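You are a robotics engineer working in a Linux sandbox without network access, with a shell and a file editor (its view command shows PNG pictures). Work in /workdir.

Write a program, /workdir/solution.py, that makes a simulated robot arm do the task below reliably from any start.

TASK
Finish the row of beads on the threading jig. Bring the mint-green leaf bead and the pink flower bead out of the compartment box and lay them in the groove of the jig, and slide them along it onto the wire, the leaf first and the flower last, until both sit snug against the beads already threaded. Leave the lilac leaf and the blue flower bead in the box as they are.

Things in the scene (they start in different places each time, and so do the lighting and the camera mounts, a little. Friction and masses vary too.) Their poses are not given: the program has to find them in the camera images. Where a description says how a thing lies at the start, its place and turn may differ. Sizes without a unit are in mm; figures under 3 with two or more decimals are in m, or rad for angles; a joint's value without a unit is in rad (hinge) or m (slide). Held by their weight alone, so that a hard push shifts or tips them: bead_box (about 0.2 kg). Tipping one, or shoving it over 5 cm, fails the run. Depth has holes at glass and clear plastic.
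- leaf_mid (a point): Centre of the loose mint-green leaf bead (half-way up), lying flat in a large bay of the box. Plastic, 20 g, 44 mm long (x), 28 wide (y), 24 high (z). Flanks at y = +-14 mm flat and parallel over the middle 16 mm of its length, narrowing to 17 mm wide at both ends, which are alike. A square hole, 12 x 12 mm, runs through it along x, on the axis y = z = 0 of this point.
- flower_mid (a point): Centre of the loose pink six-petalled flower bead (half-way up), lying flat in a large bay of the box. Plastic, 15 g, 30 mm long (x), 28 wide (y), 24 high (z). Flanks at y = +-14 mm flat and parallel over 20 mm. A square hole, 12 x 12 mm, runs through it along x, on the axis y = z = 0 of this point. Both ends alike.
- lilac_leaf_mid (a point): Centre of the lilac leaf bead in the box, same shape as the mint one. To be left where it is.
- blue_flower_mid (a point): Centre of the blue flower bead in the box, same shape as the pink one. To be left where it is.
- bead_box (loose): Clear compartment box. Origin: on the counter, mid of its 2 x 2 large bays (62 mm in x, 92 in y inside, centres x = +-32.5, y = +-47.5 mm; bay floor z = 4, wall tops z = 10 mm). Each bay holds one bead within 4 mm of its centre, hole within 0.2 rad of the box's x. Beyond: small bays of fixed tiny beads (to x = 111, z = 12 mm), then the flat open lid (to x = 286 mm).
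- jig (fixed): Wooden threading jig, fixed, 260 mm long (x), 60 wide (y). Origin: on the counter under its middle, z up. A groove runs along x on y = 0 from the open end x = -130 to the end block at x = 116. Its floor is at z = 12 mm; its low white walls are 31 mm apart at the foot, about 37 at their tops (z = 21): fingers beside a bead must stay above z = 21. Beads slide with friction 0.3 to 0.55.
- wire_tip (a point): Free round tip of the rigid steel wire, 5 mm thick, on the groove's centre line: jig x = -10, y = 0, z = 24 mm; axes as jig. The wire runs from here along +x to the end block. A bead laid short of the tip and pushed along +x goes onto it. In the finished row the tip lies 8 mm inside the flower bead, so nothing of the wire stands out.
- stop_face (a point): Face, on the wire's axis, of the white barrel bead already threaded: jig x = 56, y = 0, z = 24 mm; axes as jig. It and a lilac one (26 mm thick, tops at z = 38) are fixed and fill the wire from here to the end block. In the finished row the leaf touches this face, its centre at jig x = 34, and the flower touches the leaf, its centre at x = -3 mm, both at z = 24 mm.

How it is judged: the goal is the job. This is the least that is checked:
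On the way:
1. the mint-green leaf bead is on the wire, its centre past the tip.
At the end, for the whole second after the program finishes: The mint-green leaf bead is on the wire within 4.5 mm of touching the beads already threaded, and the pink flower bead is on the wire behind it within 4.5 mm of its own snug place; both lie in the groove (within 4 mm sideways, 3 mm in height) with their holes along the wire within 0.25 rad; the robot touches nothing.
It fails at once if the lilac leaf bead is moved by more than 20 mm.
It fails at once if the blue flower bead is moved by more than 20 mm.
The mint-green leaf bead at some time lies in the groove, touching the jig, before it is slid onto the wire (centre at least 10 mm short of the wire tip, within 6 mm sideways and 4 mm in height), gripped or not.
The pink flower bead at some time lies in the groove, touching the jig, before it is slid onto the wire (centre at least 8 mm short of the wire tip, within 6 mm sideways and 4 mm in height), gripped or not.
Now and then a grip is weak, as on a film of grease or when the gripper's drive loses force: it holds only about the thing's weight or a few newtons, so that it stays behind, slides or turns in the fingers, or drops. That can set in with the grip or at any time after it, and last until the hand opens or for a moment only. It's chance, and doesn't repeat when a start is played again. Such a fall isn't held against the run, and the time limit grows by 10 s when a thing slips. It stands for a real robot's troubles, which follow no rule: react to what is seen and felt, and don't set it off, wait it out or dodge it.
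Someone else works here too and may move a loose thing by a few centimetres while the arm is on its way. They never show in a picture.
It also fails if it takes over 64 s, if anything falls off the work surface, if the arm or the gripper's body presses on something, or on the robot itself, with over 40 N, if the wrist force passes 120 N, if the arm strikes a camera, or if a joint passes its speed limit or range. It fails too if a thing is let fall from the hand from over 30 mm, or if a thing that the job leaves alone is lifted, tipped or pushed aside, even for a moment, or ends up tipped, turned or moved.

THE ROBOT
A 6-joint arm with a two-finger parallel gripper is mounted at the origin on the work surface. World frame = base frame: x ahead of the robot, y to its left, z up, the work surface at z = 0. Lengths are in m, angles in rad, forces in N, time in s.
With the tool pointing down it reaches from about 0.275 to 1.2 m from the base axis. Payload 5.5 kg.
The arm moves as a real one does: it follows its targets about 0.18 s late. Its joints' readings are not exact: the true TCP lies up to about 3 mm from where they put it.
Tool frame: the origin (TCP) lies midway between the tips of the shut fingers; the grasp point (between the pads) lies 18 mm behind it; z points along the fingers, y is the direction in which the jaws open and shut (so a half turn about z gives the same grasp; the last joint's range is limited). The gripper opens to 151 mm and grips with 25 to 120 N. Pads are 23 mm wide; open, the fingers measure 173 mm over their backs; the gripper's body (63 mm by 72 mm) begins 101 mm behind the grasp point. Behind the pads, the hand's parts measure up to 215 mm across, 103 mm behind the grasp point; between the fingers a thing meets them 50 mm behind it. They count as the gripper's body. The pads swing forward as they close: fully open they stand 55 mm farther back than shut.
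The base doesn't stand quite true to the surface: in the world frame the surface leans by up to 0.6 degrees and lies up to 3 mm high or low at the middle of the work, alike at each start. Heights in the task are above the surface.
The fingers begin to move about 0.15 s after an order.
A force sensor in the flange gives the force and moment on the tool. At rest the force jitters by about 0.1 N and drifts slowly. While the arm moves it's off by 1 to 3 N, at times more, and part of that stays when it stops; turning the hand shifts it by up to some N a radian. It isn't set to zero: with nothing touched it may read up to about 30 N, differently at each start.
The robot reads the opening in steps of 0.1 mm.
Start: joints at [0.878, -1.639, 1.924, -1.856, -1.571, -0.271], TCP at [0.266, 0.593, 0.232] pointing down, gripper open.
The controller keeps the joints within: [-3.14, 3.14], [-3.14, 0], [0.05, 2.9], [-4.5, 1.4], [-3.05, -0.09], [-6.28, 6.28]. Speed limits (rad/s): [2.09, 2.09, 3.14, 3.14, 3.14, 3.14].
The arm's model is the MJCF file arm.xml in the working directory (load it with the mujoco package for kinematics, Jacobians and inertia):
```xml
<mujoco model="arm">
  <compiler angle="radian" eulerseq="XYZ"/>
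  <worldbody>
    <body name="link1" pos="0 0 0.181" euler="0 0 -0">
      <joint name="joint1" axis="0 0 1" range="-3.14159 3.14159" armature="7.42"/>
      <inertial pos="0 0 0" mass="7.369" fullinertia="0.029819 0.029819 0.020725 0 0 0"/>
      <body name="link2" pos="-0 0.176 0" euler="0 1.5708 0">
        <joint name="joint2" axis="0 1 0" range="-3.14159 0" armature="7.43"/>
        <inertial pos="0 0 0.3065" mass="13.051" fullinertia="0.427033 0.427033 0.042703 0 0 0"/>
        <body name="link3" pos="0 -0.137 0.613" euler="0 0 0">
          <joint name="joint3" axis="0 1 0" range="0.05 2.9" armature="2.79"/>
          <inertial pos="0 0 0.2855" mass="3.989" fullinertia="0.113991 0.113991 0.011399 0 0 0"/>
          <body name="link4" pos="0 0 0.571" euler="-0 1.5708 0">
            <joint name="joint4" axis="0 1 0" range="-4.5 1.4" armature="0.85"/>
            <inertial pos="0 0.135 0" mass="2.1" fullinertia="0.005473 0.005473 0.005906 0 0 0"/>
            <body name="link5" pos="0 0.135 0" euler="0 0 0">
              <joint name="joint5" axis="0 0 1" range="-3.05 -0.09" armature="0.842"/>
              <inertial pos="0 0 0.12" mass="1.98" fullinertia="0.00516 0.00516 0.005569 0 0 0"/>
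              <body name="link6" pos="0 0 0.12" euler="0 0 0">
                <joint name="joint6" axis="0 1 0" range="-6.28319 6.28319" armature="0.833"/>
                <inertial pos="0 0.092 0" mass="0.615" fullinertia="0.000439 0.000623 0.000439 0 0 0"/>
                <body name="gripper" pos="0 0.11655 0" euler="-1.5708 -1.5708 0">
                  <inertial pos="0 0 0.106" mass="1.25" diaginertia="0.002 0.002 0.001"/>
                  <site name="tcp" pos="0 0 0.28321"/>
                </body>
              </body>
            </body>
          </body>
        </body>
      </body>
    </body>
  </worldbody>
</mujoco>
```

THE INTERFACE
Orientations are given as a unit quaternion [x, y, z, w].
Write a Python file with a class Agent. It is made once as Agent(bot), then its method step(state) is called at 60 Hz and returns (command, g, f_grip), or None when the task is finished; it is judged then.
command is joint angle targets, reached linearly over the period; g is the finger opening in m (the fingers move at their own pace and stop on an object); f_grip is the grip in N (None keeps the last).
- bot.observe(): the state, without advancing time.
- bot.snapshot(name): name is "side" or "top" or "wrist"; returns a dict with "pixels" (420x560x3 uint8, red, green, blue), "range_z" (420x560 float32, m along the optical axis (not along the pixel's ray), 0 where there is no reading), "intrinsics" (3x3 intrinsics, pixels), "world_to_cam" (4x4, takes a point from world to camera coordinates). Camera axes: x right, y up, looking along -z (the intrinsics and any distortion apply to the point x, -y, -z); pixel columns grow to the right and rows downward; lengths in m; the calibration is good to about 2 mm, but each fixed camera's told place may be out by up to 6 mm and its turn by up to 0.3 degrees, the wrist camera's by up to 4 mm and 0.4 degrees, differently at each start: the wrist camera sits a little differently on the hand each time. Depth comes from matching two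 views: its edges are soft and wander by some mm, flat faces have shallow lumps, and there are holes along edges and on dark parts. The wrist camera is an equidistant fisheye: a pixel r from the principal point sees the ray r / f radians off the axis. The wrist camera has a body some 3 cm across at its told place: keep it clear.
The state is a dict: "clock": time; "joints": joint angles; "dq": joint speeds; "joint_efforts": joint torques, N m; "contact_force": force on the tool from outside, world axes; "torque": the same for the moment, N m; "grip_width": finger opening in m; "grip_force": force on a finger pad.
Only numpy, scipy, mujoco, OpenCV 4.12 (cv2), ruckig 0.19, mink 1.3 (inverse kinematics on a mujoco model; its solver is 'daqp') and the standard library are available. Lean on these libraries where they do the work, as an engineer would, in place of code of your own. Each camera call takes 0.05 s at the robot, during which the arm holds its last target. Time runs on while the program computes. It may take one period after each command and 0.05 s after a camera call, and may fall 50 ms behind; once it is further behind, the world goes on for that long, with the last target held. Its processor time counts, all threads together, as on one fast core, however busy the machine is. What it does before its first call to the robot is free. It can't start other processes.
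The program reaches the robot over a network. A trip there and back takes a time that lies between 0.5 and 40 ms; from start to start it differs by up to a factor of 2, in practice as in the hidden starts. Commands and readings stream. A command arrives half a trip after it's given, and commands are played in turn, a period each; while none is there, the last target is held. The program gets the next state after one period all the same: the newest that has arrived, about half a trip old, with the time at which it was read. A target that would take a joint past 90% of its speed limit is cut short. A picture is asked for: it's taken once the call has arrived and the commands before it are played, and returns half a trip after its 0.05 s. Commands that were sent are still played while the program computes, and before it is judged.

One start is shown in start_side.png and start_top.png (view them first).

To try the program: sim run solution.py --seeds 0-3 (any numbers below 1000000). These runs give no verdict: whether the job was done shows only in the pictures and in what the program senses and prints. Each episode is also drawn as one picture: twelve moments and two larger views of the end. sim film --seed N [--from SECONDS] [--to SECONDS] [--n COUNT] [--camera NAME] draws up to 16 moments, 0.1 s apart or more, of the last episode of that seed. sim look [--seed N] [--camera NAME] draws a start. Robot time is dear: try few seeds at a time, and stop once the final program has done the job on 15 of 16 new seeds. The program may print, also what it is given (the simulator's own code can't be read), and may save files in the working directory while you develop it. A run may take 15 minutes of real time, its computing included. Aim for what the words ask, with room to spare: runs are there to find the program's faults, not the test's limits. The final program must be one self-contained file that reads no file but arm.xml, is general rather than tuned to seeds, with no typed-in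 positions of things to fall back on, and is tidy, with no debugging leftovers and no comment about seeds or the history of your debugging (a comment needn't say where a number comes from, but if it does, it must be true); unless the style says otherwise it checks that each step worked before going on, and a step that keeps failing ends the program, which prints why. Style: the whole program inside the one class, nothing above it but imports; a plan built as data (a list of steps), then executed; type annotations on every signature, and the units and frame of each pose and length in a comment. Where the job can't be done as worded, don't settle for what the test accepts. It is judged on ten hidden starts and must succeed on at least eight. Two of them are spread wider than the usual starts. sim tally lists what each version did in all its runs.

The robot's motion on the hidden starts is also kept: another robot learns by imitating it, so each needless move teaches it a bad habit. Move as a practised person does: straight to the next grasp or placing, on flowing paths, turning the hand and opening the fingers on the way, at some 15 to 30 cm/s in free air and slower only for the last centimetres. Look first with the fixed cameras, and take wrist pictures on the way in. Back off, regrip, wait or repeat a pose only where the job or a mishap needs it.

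View /workdir/start_side.png

View /workdir/start_top.png

```bash
cd /workdir; ls -la; cat arm.xml; sim --help; sim run --help; sim look --help; sim film --help; nproc; python -V
```

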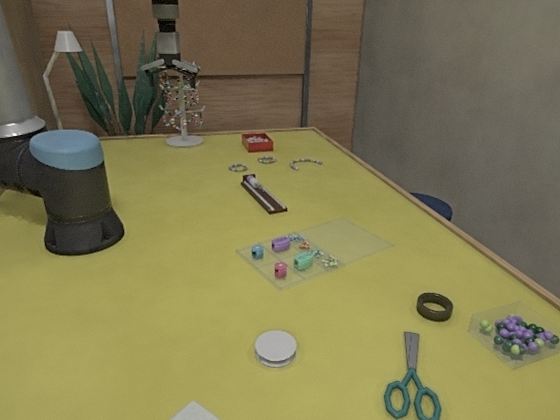

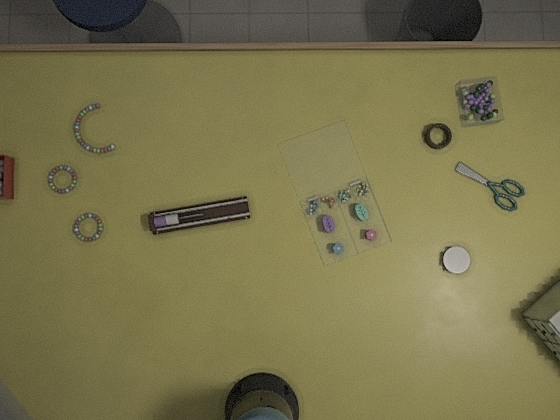

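```text
total 640
drwxr-xr-x  3 agent agent   4096 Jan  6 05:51 .
drwxr-xr-x 23 root  root    4096 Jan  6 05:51 ..
-rw-r--r--  1 agent agent   1917 Jan  1  1970 arm.xml
drwxr-xr-x  2 agent agent   4096 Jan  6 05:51 pics
-rw-r--r--  1 agent agent 306081 Jan  1  1970 start_side.png
-rw-r--r--  1 agent agent 329321 Jan  1  1970 start_top.png
<mujoco model="arm">
  <compiler angle="radian" eulerseq="XYZ"/>
  <worldbody>
    <body name="link1" pos="0 0 0.181" euler="0 0 -0">
      <joint name="joint1" axis="0 0 1" range="-3.14159 3.14159" armature="7.42"/>
      <inertial pos="0 0 0" mass="7.369" fullinertia="0.029819 0.029819 0.020725 0 0 0"/>
      <body name="link2" pos="-0 0.176 0" euler="0 1.5708 0">
        <joint name="joint2" axis="0 1 0" range="-3.14159 0" armature="7.43"/>
        <inertial pos="0 0 0.3065" mass="13.051" fullinertia="0.427033 0.427033 0.042703 0 0 0"/>
        <body name="link3" pos="0 -0.137 0.613" euler="0 0 0">
          <joint name="joint3" axis="0 1 0" range="0.05 2.9" armature="2.79"/>
          <inertial pos="0 0 0.2855" mass="3.989" fullinertia="0.113991 0.113991 0.011399 0 0 0"/>
          <body name="link4" pos="0 0 0.571" euler="-0 1.5708 0">
            <joint name="joint4" axis="0 1 0" range="-4.5 1.4" armature="0.85"/>
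            <inertial pos="0 0.135 0" mass="2.1" fullinertia="0.005473 0.005473 0.005906 0 0 0"/>
            <body name="link5" pos="0 0.135 0" euler="0 0 0">
              <joint name="joint5" axis="0 0 1" range="-3.05 -0.09" armature="0.842"/>
              <inertial pos="0 0 0.12" mass="1.98" fullinertia="0.00516 0.00516 0.005569 0 0 0"/>
              <body name="link6" pos="0 0 0.12" euler="0 0 0">
                <joint name="joint6" axis="0 1 0" range="-6.28319 6.28319" armature="0.833"/>
                <inertial pos="0 0.092 0" mass="0.615" fullinertia="0.000439 0.000623 0.000439 0 0 0"/>
                <body name="gripper" pos="0 0.11655 0" euler="-1.5708 -1.5708 0">
                  <inertial pos="0 0 0.106" mass="1.25" diaginertia="0.002 0.002 0.001"/>
                  <site name="tcp" pos="0 0 0.28321"/>
                </body>
              </body>
            </body>
          </body>
        </body>
      </body>
    </body>
  </worldbody>
</mujoco>usage: sim [-h] {run,look,film,tally} ...

positional arguments:
  {run,look,film,tally}

options:
  -h, --help            show this help message and exit
usage: sim run [-h] [--seeds SEEDS] [--film] program

positional arguments:
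  program

options:
  -h, --help     show this help message and exit
  --seeds SEEDS
  --film
usage: sim look [-h] [--seed SEED] [--camera CAMERA]

options:
  -h, --help       show this help message and exit
  --seed SEED
  --camera CAMERA
usage: sim film [-h] [--seed SEED] [--from START] [--to STOP] [--n N]
                [--camera CAMERA]

options:
  -h, --help       show this help message and exit
  --seed SEED
  --from START
  --to STOP
  --n N
  --camera CAMERA
4
Python 3.13.15
```

```bash
cd /workdir; mkdir -p dev data; cat > dev/probe.py <<'E'
import numpy as np, pickle, time, os
class Agent:
    def __init__(s, bot):
        s.bot=bot; s.n=0
    def step(s, st):
        if s.n==0:
            d={k:s.bot.snapshot(k) for k in ('top','side','wrist')}
            d['state']=st
            i=len([f for f in os.listdir('/workdir/data') if f.startswith('p')])
            pickle.dump(d,open(f'/workdir/data/p{i}.pkl','wb'))
            print(i,st)
            for k in ('top','side','wrist'): print(k,d[k].keys(),d[k]['intrinsics'],np.linalg.inv(d[k]['world_to_cam']).round(4))
        s.n+=1
        return None
E
sim run dev/probe.py --seeds 0-1; ls pics data; sim tally
```

```text
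seed 0: ran (1.47 s)
  peaks (forces smoothed over 0.04 s; joint_speed as a share of its limit): {'wrist_N': 0.04, 'joint_speed': 0.0}
  printed:
    0 {'clock': 0.0, 'joints': array([ 0.87799849, -1.63870062,  1.92420307, -1.85629946, -1.5707983 ,
           -0.27100418]), 'dq': array([ 9.10812245e-05, -2.37746592e-04, -1.41870821e-03,  1.62997060e-04,
           -1.51495570e-03, -8.12632177e-05]), 'joint_efforts': array([-2.50761500e-01, -3.95250511e+01, -4.73124366e+01, -4.57095046e+00,
            6.83375180e-03,  8.76867036e-03]), 'contact_force': array([  4.19238438,   7.61192447, -12.72153269]), 'torque': array([ 0.17878898, -0.23876028, -0.08345614]), 'grip_force': 0.0, 'grip_width': 0.150756}
    top dict_keys(['pixels', 'range_z', 'intrinsics', 'world_to_cam']) [[457.08661264   0.         275.7077021 ]
     [  0.         457.08661264 215.79150488]
     [  0.           0.           1.        ]] [[-0.0073  0.9956 -0.0937  0.4065]
     [-1.     -0.0067  0.0068 -0.0396]
     [ 0.0062  0.0938  0.9956  1.1837]
     [ 0.      0.      0.      1.    ]]
    side dict_keys(['pixels', 'range_z', 'intrinsics', 'world_to_cam']) [[417.69549137   0.         282.06761042]
     [  0.         417.69549137 204.19170298]
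     [  0.           0.           1.        ]] [[ 0.9664  0.1041 -0.2349  0.2479]
     [-0.2568  0.4082 -0.876  -1.0468]
     [ 0.0047  0.907   0.4212  0.5282]
     [ 0.      0.      0.      1.    ]]
    wrist dict_keys(['pixels', 'range_z', 'intrinsics', 'world_to_cam']) [[365.01821763   0.         277.81604575]
     [  0.         365.01821763 209.18841648]
     [  0.           0.           1.        ]] [[ 0.912   0.3864  0.1377  0.2918]
     [-0.4102  0.8601  0.3033  0.6801]
     [-0.0012 -0.3331  0.9429  0.4551]
     [ 0.      0.      0.      1.    ]]
seed 1: ran (1.47 s)
  peaks (forces smoothed over 0.04 s; joint_speed as a share of its limit): {'wrist_N': 0.04, 'joint_speed': 0.0}
  printed:
    1 {'clock': 0.0, 'joints': array([ 0.87800043, -1.63869884,  1.92420038, -1.85630138, -1.57079775,
           -0.27099907]), 'dq': array([-0.0005627 ,  0.00022313, -0.00127927,  0.00051713,  0.00030433,
            0.00074366]), 'joint_efforts': array([-2.46013175e-01, -3.95537642e+01, -4.73015993e+01, -4.56769867e+00,
            3.10301612e-02,  2.04007689e-02]), 'contact_force': array([ 1.01036763, -7.57454634, -3.28899587]), 'torque': array([-0.07576953,  0.03361005, -0.09330991]), 'grip_force': 0.0, 'grip_width': 0.150756}
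    top dict_keys(['pixels', 'range_z', 'intrinsics', 'world_to_cam']) [[457.08661264   0.         275.7077021 ]
     [  0.         457.08661264 215.79150488]
     [  0.           0.           1.        ]] [[-0.0201  0.9945 -0.1032  0.3891]
     [-0.9998 -0.0198  0.0034 -0.0289]
     [ 0.0013  0.1033  0.9947  1.2048]
     [ 0.      0.      0.      1.    ]]
    side dict_keys(['pixels', 'range_z', 'intrinsics', 'world_to_cam']) [[417.69549137   0.         282.06761042]
     [  0.         417.69549137 204.19170298]
     [  0.           0.           1.        ]] [[ 0.9622  0.1426 -0.2321  0.2475]
     [-0.2708  0.4111 -0.8704 -1.0324]
     [-0.0287  0.9004  0.4342  0.5426]
     [ 0.      0.      0.      1.    ]]
    wrist dict_keys(['pixels', 'range_z', 'intrinsics', 'world_to_cam']) [[365.01821763   0.         277.81604575]
     [  0.         365.01821763 209.18841648]
     [  0.           0.           1.        ]] [[ 0.912   0.3864  0.1377  0.2918]
     [-0.4102  0.8601  0.3033  0.6801]
     [-0.0012 -0.3331  0.9429  0.4551]
     [ 0.      0.      0.      1.    ]]
2 run
data:
p0.pkl
p1.pkl

pics:
version 1, dev/probe.py: 2 runs, on seeds 0-1; peak wrist force 0 N, highest fall 0 mm, largest shift of a thing to be left alone 0 mm
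The program as it stands hasn't run.
```

```bash
cd /workdir; for s in 2 3 4 5 6 7 8 9 10; do sim look --seed $s --camera top; done; ls -R . | head -40
cat > dev/v.py <<'E'
import pickle,cv2,numpy as np
rows=[]
for i in (0,1):
    d=pickle.load(open(f'data/p{i}.pkl','rb'))
    for k in ('top','wrist'):
        z=d[k]['range_z']; 
        lo,hi=np.percentile(z[z>0],[2,85])
        c=cv2.applyColorMap((np.clip((z-lo)/(hi-lo),0,1)*255).astype('u1'),cv2.COLORMAP_TURBO); c[z==0]=0
        rows.append(np.hstack([d[k]['pixels'][...,::-1],c]))
cv2.imwrite('data/v.png',np.vstack(rows))
E
python dev/v.py
```

View /workdir/data/v.png

```text
picture: /workdir/pics/look_1.png
picture: /workdir/pics/look_2.png
picture: /workdir/pics/look_3.png
picture: /workdir/pics/look_4.png
picture: /workdir/pics/look_5.png
picture: /workdir/pics/look_6.png
picture: /workdir/pics/look_7.png
picture: /workdir/pics/look_8.png
picture: /workdir/pics/look_9.png
.:
arm.xml
data
dev
pics
start_side.png
start_top.png

./data:
p0.pkl
p1.pkl

./dev:
probe.py

./pics:
look_1.png
look_2.png
look_3.png
look_4.png
look_5.png
look_6.png
look_7.png
look_8.png
look_9.png
```

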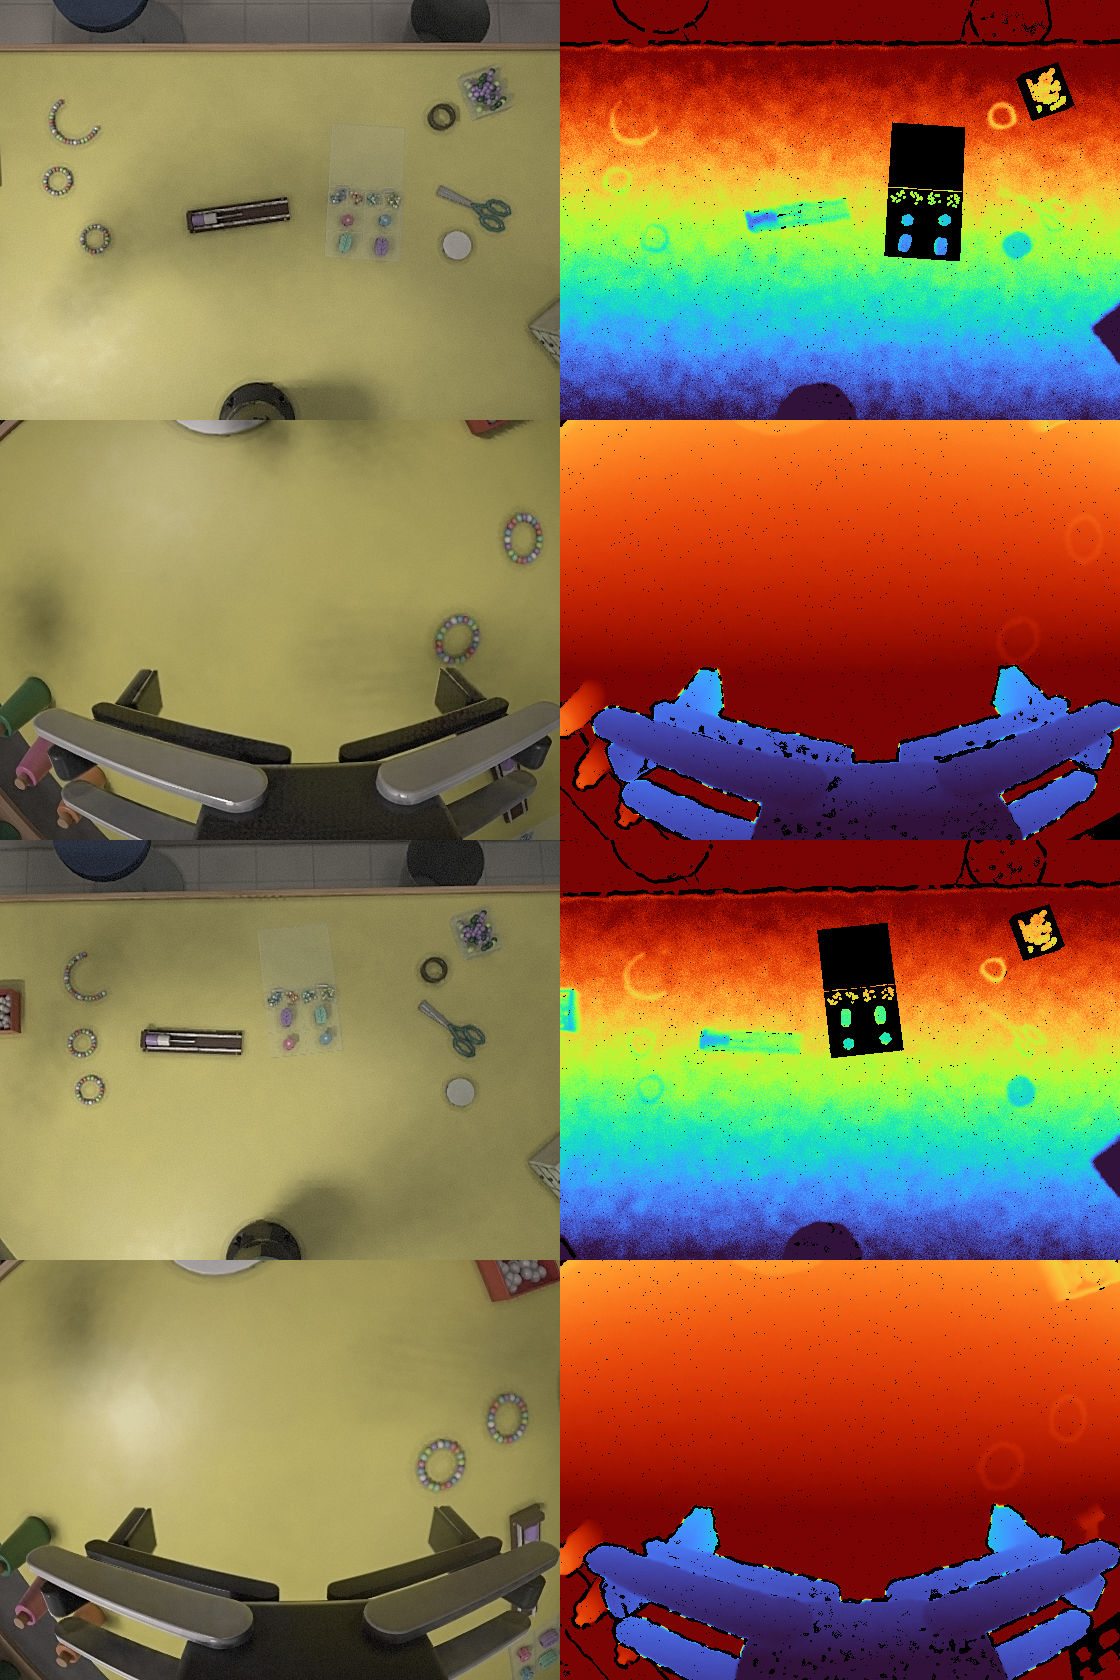

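```bash
cd /workdir; python -c "
import cv2,numpy as np
I=[cv2.imread(f'pics/look_{i}.png') for i in range(1,10)]
print(I[0].shape)
I=[cv2.resize(i,(560,420)) for i in I]
cv2.imwrite('data/v.png',np.vstack([np.hstack(I[k:k+3]) for k in (0,3,6)]))
import pickle
d=pickle.load(open('data/p0.pkl','rb'))
cv2.imwrite('data/v2.png',cv2.resize(d['top']['pixels'][110:280,170:420,::-1],None,fx=6,fy=6,interpolation=cv2.INTER_CUBIC))
"
```

View /workdir/data/v.png

View /workdir/data/v2.png

```text
(420, 560, 3)
```

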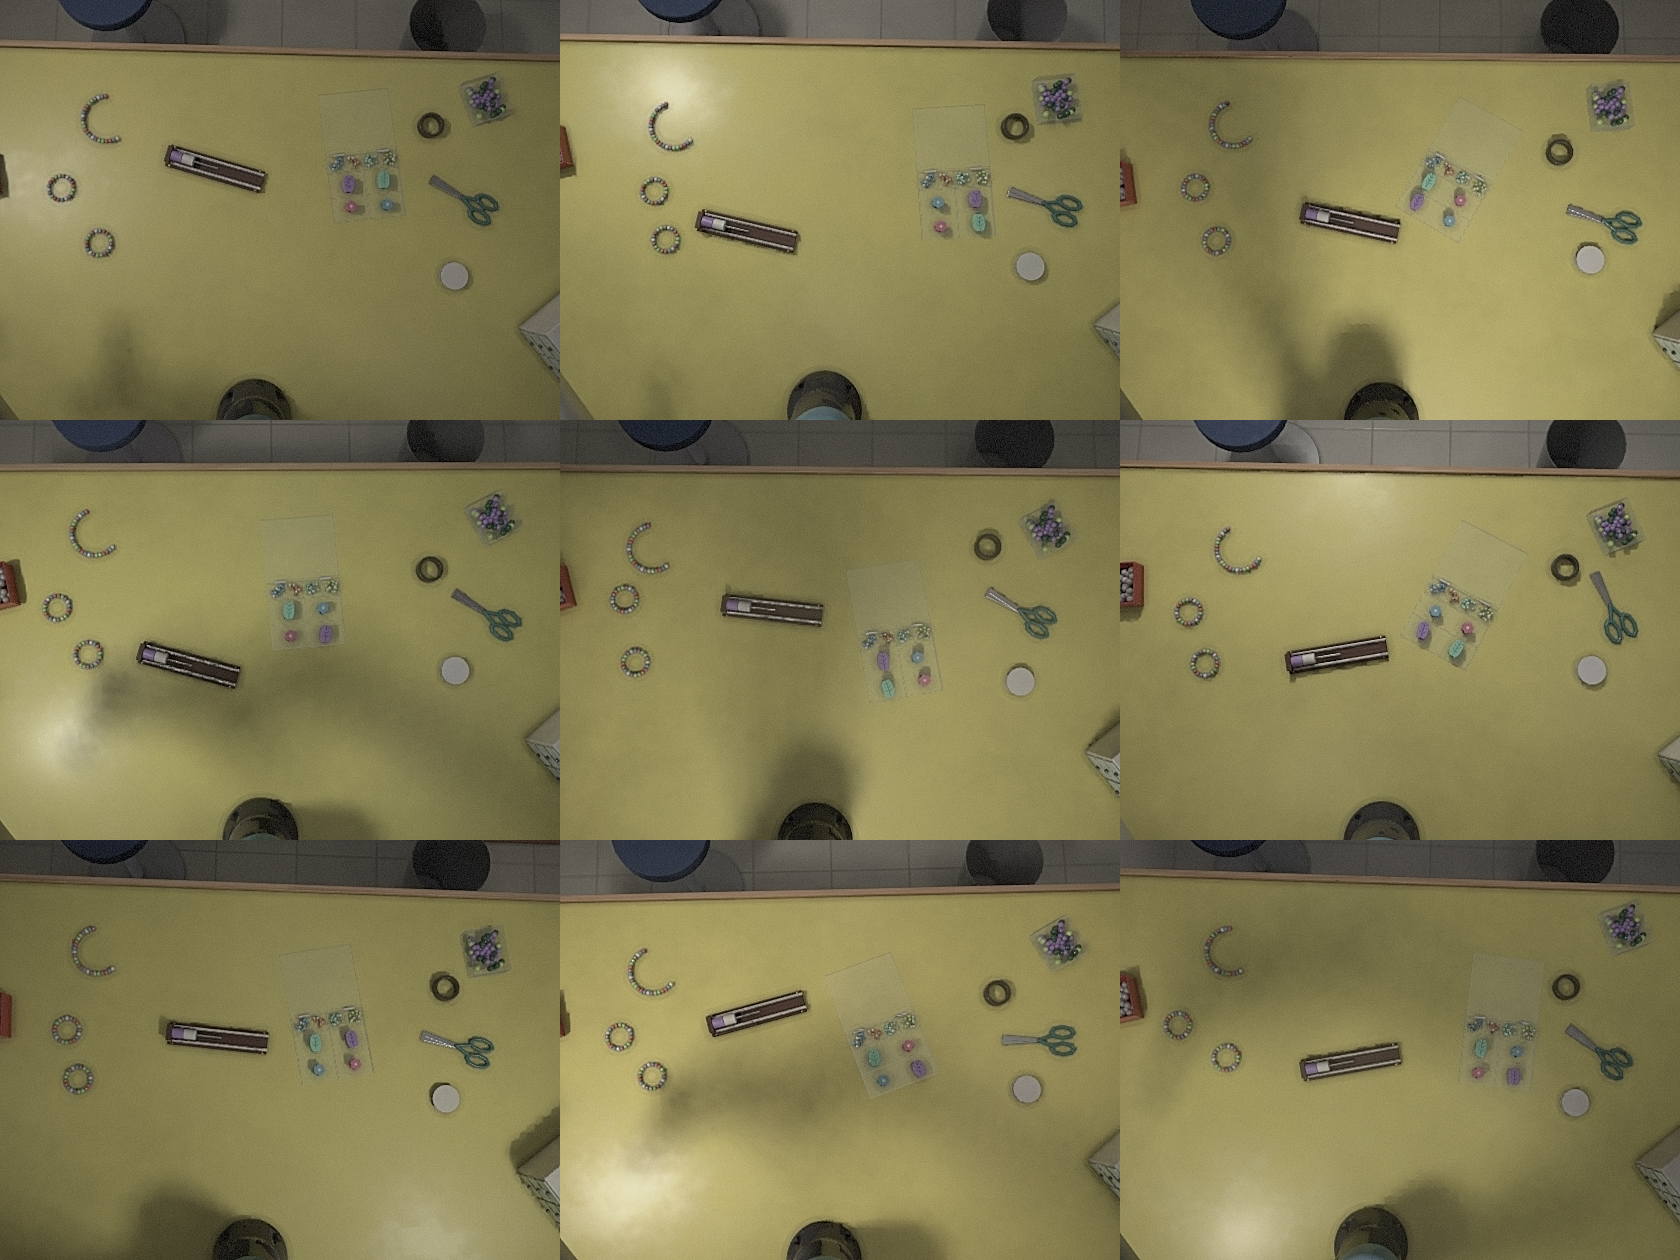

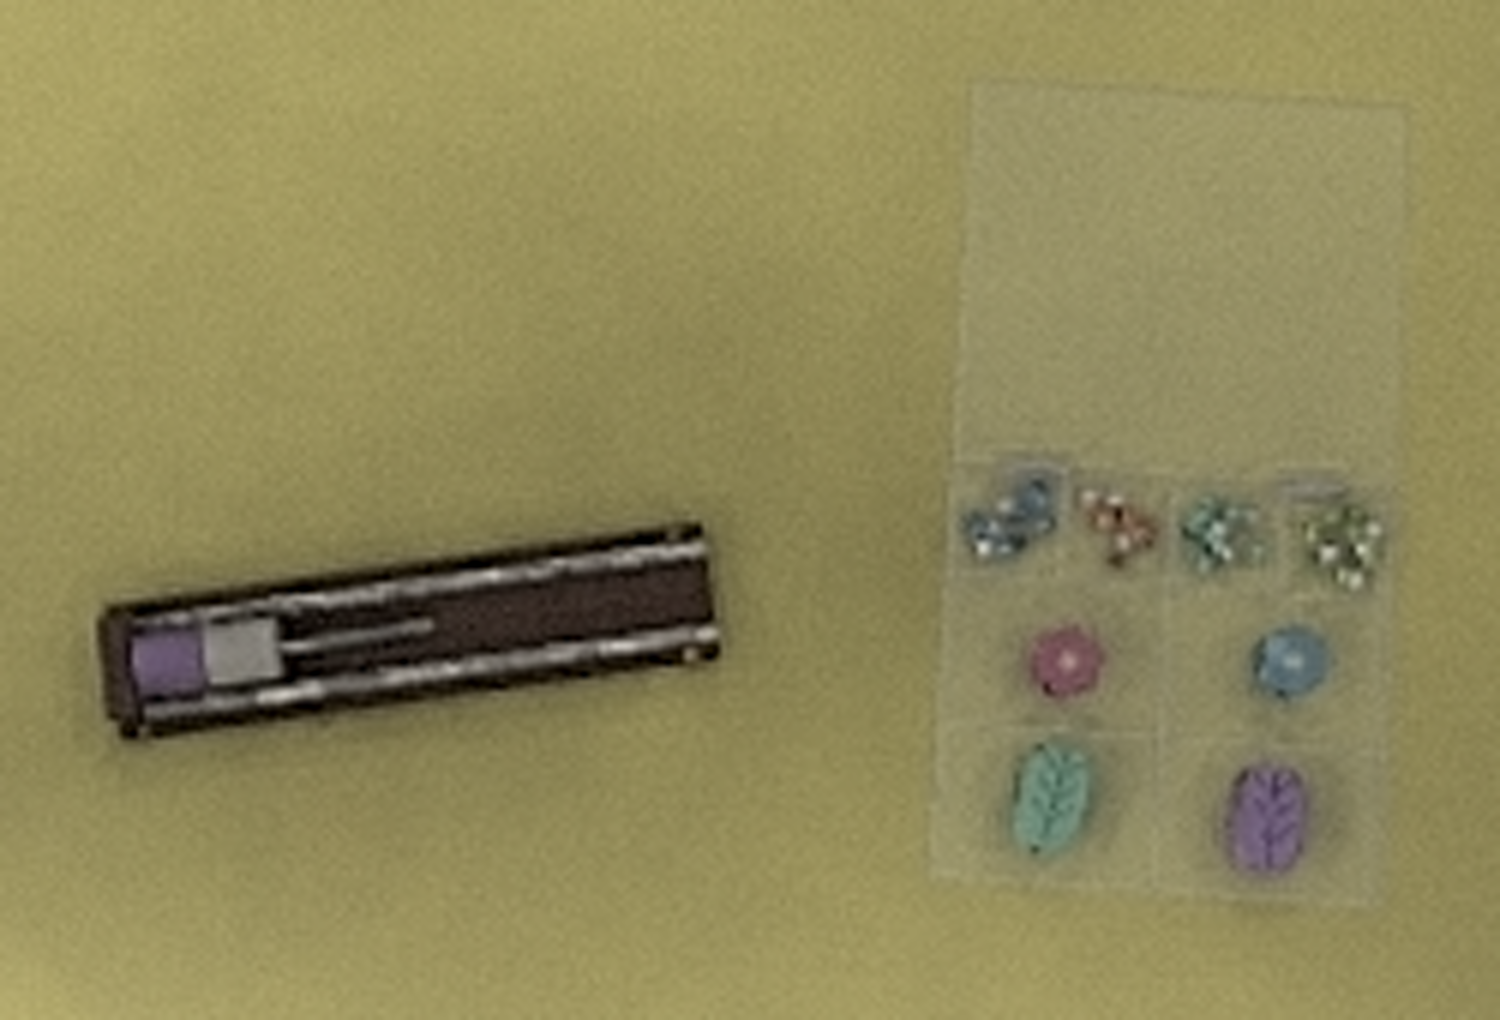

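```bash
cd /workdir; cat > dev/top.py <<'E'
import pickle,cv2,numpy as np
def cloud(s):
    K=s['intrinsics'];z=s['range_z'];v,u=np.mgrid[:420,:560]
    P=np.stack([(u-K[0,2])/K[0,0]*z,-(v-K[1,2])/K[1,1]*z,-z],-1)
    T=np.linalg.inv(s['world_to_cam']);return P@T[:3,:3].T+T[:3,3]
for i in (0,1):
    d=pickle.load(open(f'data/p{i}.pkl','rb'))
    for cam in('side','top'):
        s=d[cam];P=cloud(s);ok=(s['range_z']>0)&(abs(P[...,2])<.03)&(abs(P[...,0]-.5)<.3)&(abs(P[...,1])<.5)
        Q=P[ok]
        for t in(.01,.005,.004):
            A=np.c_[Q[:,:2]-[.5,0],np.ones(len(Q))];c=np.linalg.lstsq(A,Q[:,2],rcond=None)[0];r=Q[:,2]-A@c;Q=Q[abs(r)<t]
        print(cam,c,r.std())
    h=P[...,2]-((P[...,:2]-[.5,0])@c[:2]+c[2])
    hsv=cv2.cvtColor(s['pixels'],cv2.COLOR_RGB2HSV)
    m=((h>.008)&(h<.05)&(s['range_z']>0)).astype('u1')
    n,l,st,ce=cv2.connectedComponentsWithStats(m)
    for k in range(1,n):
        if st[k,4]>50: print(st[k],np.median(hsv[l==k],0),P[l==k].mean(0).round(3),np.percentile(h[l==k],[50,90]).round(4))
E
python dev/top.py; python -c "
import mujoco,numpy as np,pickle
m=mujoco.MjModel.from_xml_path('arm.xml');d=mujoco.MjData(m)
p=pickle.load(open('data/p0.pkl','rb'));d.qpos[:]=p['state']['joints'];mujoco.mj_forward(m,d)
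T=np.eye(4);T[:3,:3]=d.site_xmat[0].reshape(3,3);T[:3,3]=d.site_xpos[0];print(T.round(4))
print((np.linalg.inv(T)@np.linalg.inv(p['wrist']['world_to_cam'])).round(4))
import ruckig,mink;print([x for x in dir(ruckig) if x[0]!='_'])
"
```

```text
side [-0.00905758 -0.00209804 -0.00066514] 0.0018386517256177369
top [-0.00481432 -0.0023823   0.0013793 ] 0.0022799976605433862
[ 31  44  41   8 139] [ 14.  89. 133.] [0.973 0.543 0.009] [0.011  0.0137]
[ 96  45 104   7 292] [ 14.  90. 138.] [0.97  0.303 0.009] [0.0109 0.014 ]
[258  45  22   5  58] [ 14.   87.  142.5] [ 0.97  -0.031  0.01 ] [0.0108 0.0143]
[352  45  29   5  65] [ 14.  91. 129.] [ 0.969 -0.294  0.01 ] [0.0103 0.0127]
[382  45  30   5  71] [ 14.  88. 130.] [ 0.969 -0.374  0.011] [0.0109 0.014 ]
[477  44  42   8 147] [ 14.  89. 119.] [ 0.967 -0.648  0.012] [0.011  0.0144]
[204  46  53   6 131] [ 15.  91. 142.] [0.969 0.075 0.01 ] [0.0107 0.0133]
[280  46  58   6 153] [ 14.  88. 137.] [ 0.968 -0.146  0.01 ] [0.0104 0.0134]
[429  46  41   6 113] [ 16.  92. 124.] [ 0.964 -0.516  0.011] [0.0104 0.0137]
[466  68  40  43 838] [109.  45.  90.] [ 0.842 -0.601  0.028] [0.0275 0.0312]
[427 102  30  28 378] [25. 98. 63.] [ 0.779 -0.486  0.016] [0.0143 0.0193]
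[ 55 133  31  12 108] [ 25.   65.  138.5] [0.72  0.487 0.009] [0.01   0.0124]
[350 191  13  10  52] [ 17.   83.5 118.5] [ 0.567 -0.256  0.013] [0.0108 0.0131]
[367 192   9  13  57] [ 49.  43. 119.] [ 0.559 -0.294  0.014] [0.0125 0.0154]
[ 184  198  107   35 2174] [17. 77. 59.] [0.521 0.051 0.018] [0.0144 0.0307]
[341 214  13  12 114] [174.   73.  116.5] [ 0.504 -0.228  0.029] [0.0279 0.0309]
[378 214  13  12 117] [ 88.  36. 108.] [ 0.504 -0.324  0.027] [0.0255 0.0288]
[ 89 228  20  24  81] [ 21.  65. 107.] [0.45  0.398 0.011] [0.01   0.0127]
[441 231  32  28 623] [ 21.  20. 145.] [ 0.44  -0.509  0.019] [0.0165 0.0203]
[338 234  14  18 198] [ 67.  52. 131.] [ 0.446 -0.22   0.029] [0.0276 0.031 ]
[374 237  14  18 208] [140.   43.5 112. ] [ 0.437 -0.311  0.027] [0.0261 0.03  ]
[529 301  31  64 531] [ 26.  61. 108.] [ 0.227 -0.716  0.032] [0.0267 0.0443]
[217 382  79  38 883] [25. 55. 42.] [0.07  0.004 0.032] [0.0281 0.0454]
side [-0.00773377 -0.00563983 -0.00559429] 0.0018563044556290725
top [-0.00634222  0.00109898 -0.00977054] 0.002332810427013943
[510  45  50   8 134] [ 16.  87. 118.] [ 0.965 -0.758 -0.003] [0.0103 0.014 ]
[411  47  68   7 189] [ 16.  88. 127.] [ 0.966 -0.514 -0.002] [0.0106 0.0134]
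[480  47  29   6  68] [ 16.  88. 122.] [ 0.966 -0.644 -0.003] [0.0101 0.0122]
[314  49  96   7 266] [ 16.  88. 126.] [ 0.965 -0.283 -0.002] [0.0106 0.0137]
[204  51 101   7 297] [ 16.  89. 118.] [ 0.965  0.01  -0.002] [0.0105 0.0133]
[154  53  49   6 138] [ 17.  89. 118.] [ 0.963  0.231 -0.002] [0.0102 0.0127]
[ 36  54  80   9 240] [ 16.  88. 124.] [ 0.964  0.506 -0.001] [0.0109 0.0149]
[125  54  28   6  69] [ 17.  90. 120.] [ 0.963  0.339 -0.002] [0.0105 0.0132]
[ 0 57 28  6 76] [ 16.  97. 115.] [ 0.963  0.686 -0.001] [0.0107 0.0134]
[458  70  39  41 809] [102.  44.  81.] [ 0.84  -0.584  0.014] [0.027  0.0315]
[419 117  27  27 317] [ 25. 105.  56.] [ 0.74  -0.463  0.003] [0.0141 0.0198]
[ 66 145  35  16  99] [ 24.  77. 102.] [ 0.691  0.485 -0.   ] [0.0098 0.0125]
[  0 147  20  46 830] [  9. 121.  94.] [0.647 0.668 0.017] [0.0277 0.0378]
[285 152  14   8  56] [ 17.   88.5 126. ] [ 0.676 -0.079  0.002] [0.0133 0.0161]
[314 166  12  19 182] [ 65.5  53.  141. ] [ 0.619 -0.151  0.016] [0.0276 0.0319]
[281 169  10  18 166] [141.  45. 127.] [ 0.614 -0.061  0.017] [0.0277 0.0311]
[ 138  186  105   30 2161] [17. 62. 81.] [0.556 0.196 0.007] [0.0153 0.0306]
[319 192  13  12 105] [ 85.  33. 130.] [ 0.557 -0.163  0.015] [0.0269 0.0306]
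[283 198  11  12 102] [175.5  75.  151.5] [ 0.545 -0.066  0.017] [0.0273 0.031 ]
[447 235  29  32 678] [ 30.  23. 134.] [ 0.412 -0.515  0.005] [0.0153 0.0188]
[530 293  30  66 578] [ 26.  66. 104.] [ 0.227 -0.716  0.018] [0.0261 0.0439]
[223 381  79  39 787] [26. 80. 49.] [0.06  0.009 0.022] [0.0283 0.0461]
[[ 0.4094  0.9124  0.      0.2661]
 [ 0.9124 -0.4094 -0.      0.593 ]
 [-0.      0.     -1.      0.232 ]
 [ 0.      0.      0.      1.    ]]
[[-9.000e-04  9.429e-01  3.331e-01  9.000e-02]
 [ 1.000e+00  5.000e-04  1.400e-03 -1.230e-02]
 [ 1.200e-03  3.331e-01 -9.429e-01 -2.231e-01]
 [ 0.000e+00  0.000e+00  0.000e+00  1.000e+00]]
['Bound', 'BrakeProfile', 'Continuous', 'ControlInterface', 'Discrete', 'DurationDiscretization', 'Error', 'ErrorExecutionTimeCalculation', 'ErrorInvalidInput', 'ErrorPositionalLimits', 'ErrorSynchronizationCalculation', 'Finished', 'InputParameter', 'No', 'OutputParameter', 'Phase', 'Position', 'Profile', 'Result', 'Ruckig', 'RuckigError', 'Synchronization', 'Time', 'TimeIfNecessary', 'Trajectory', 'Velocity', 'Working']
```

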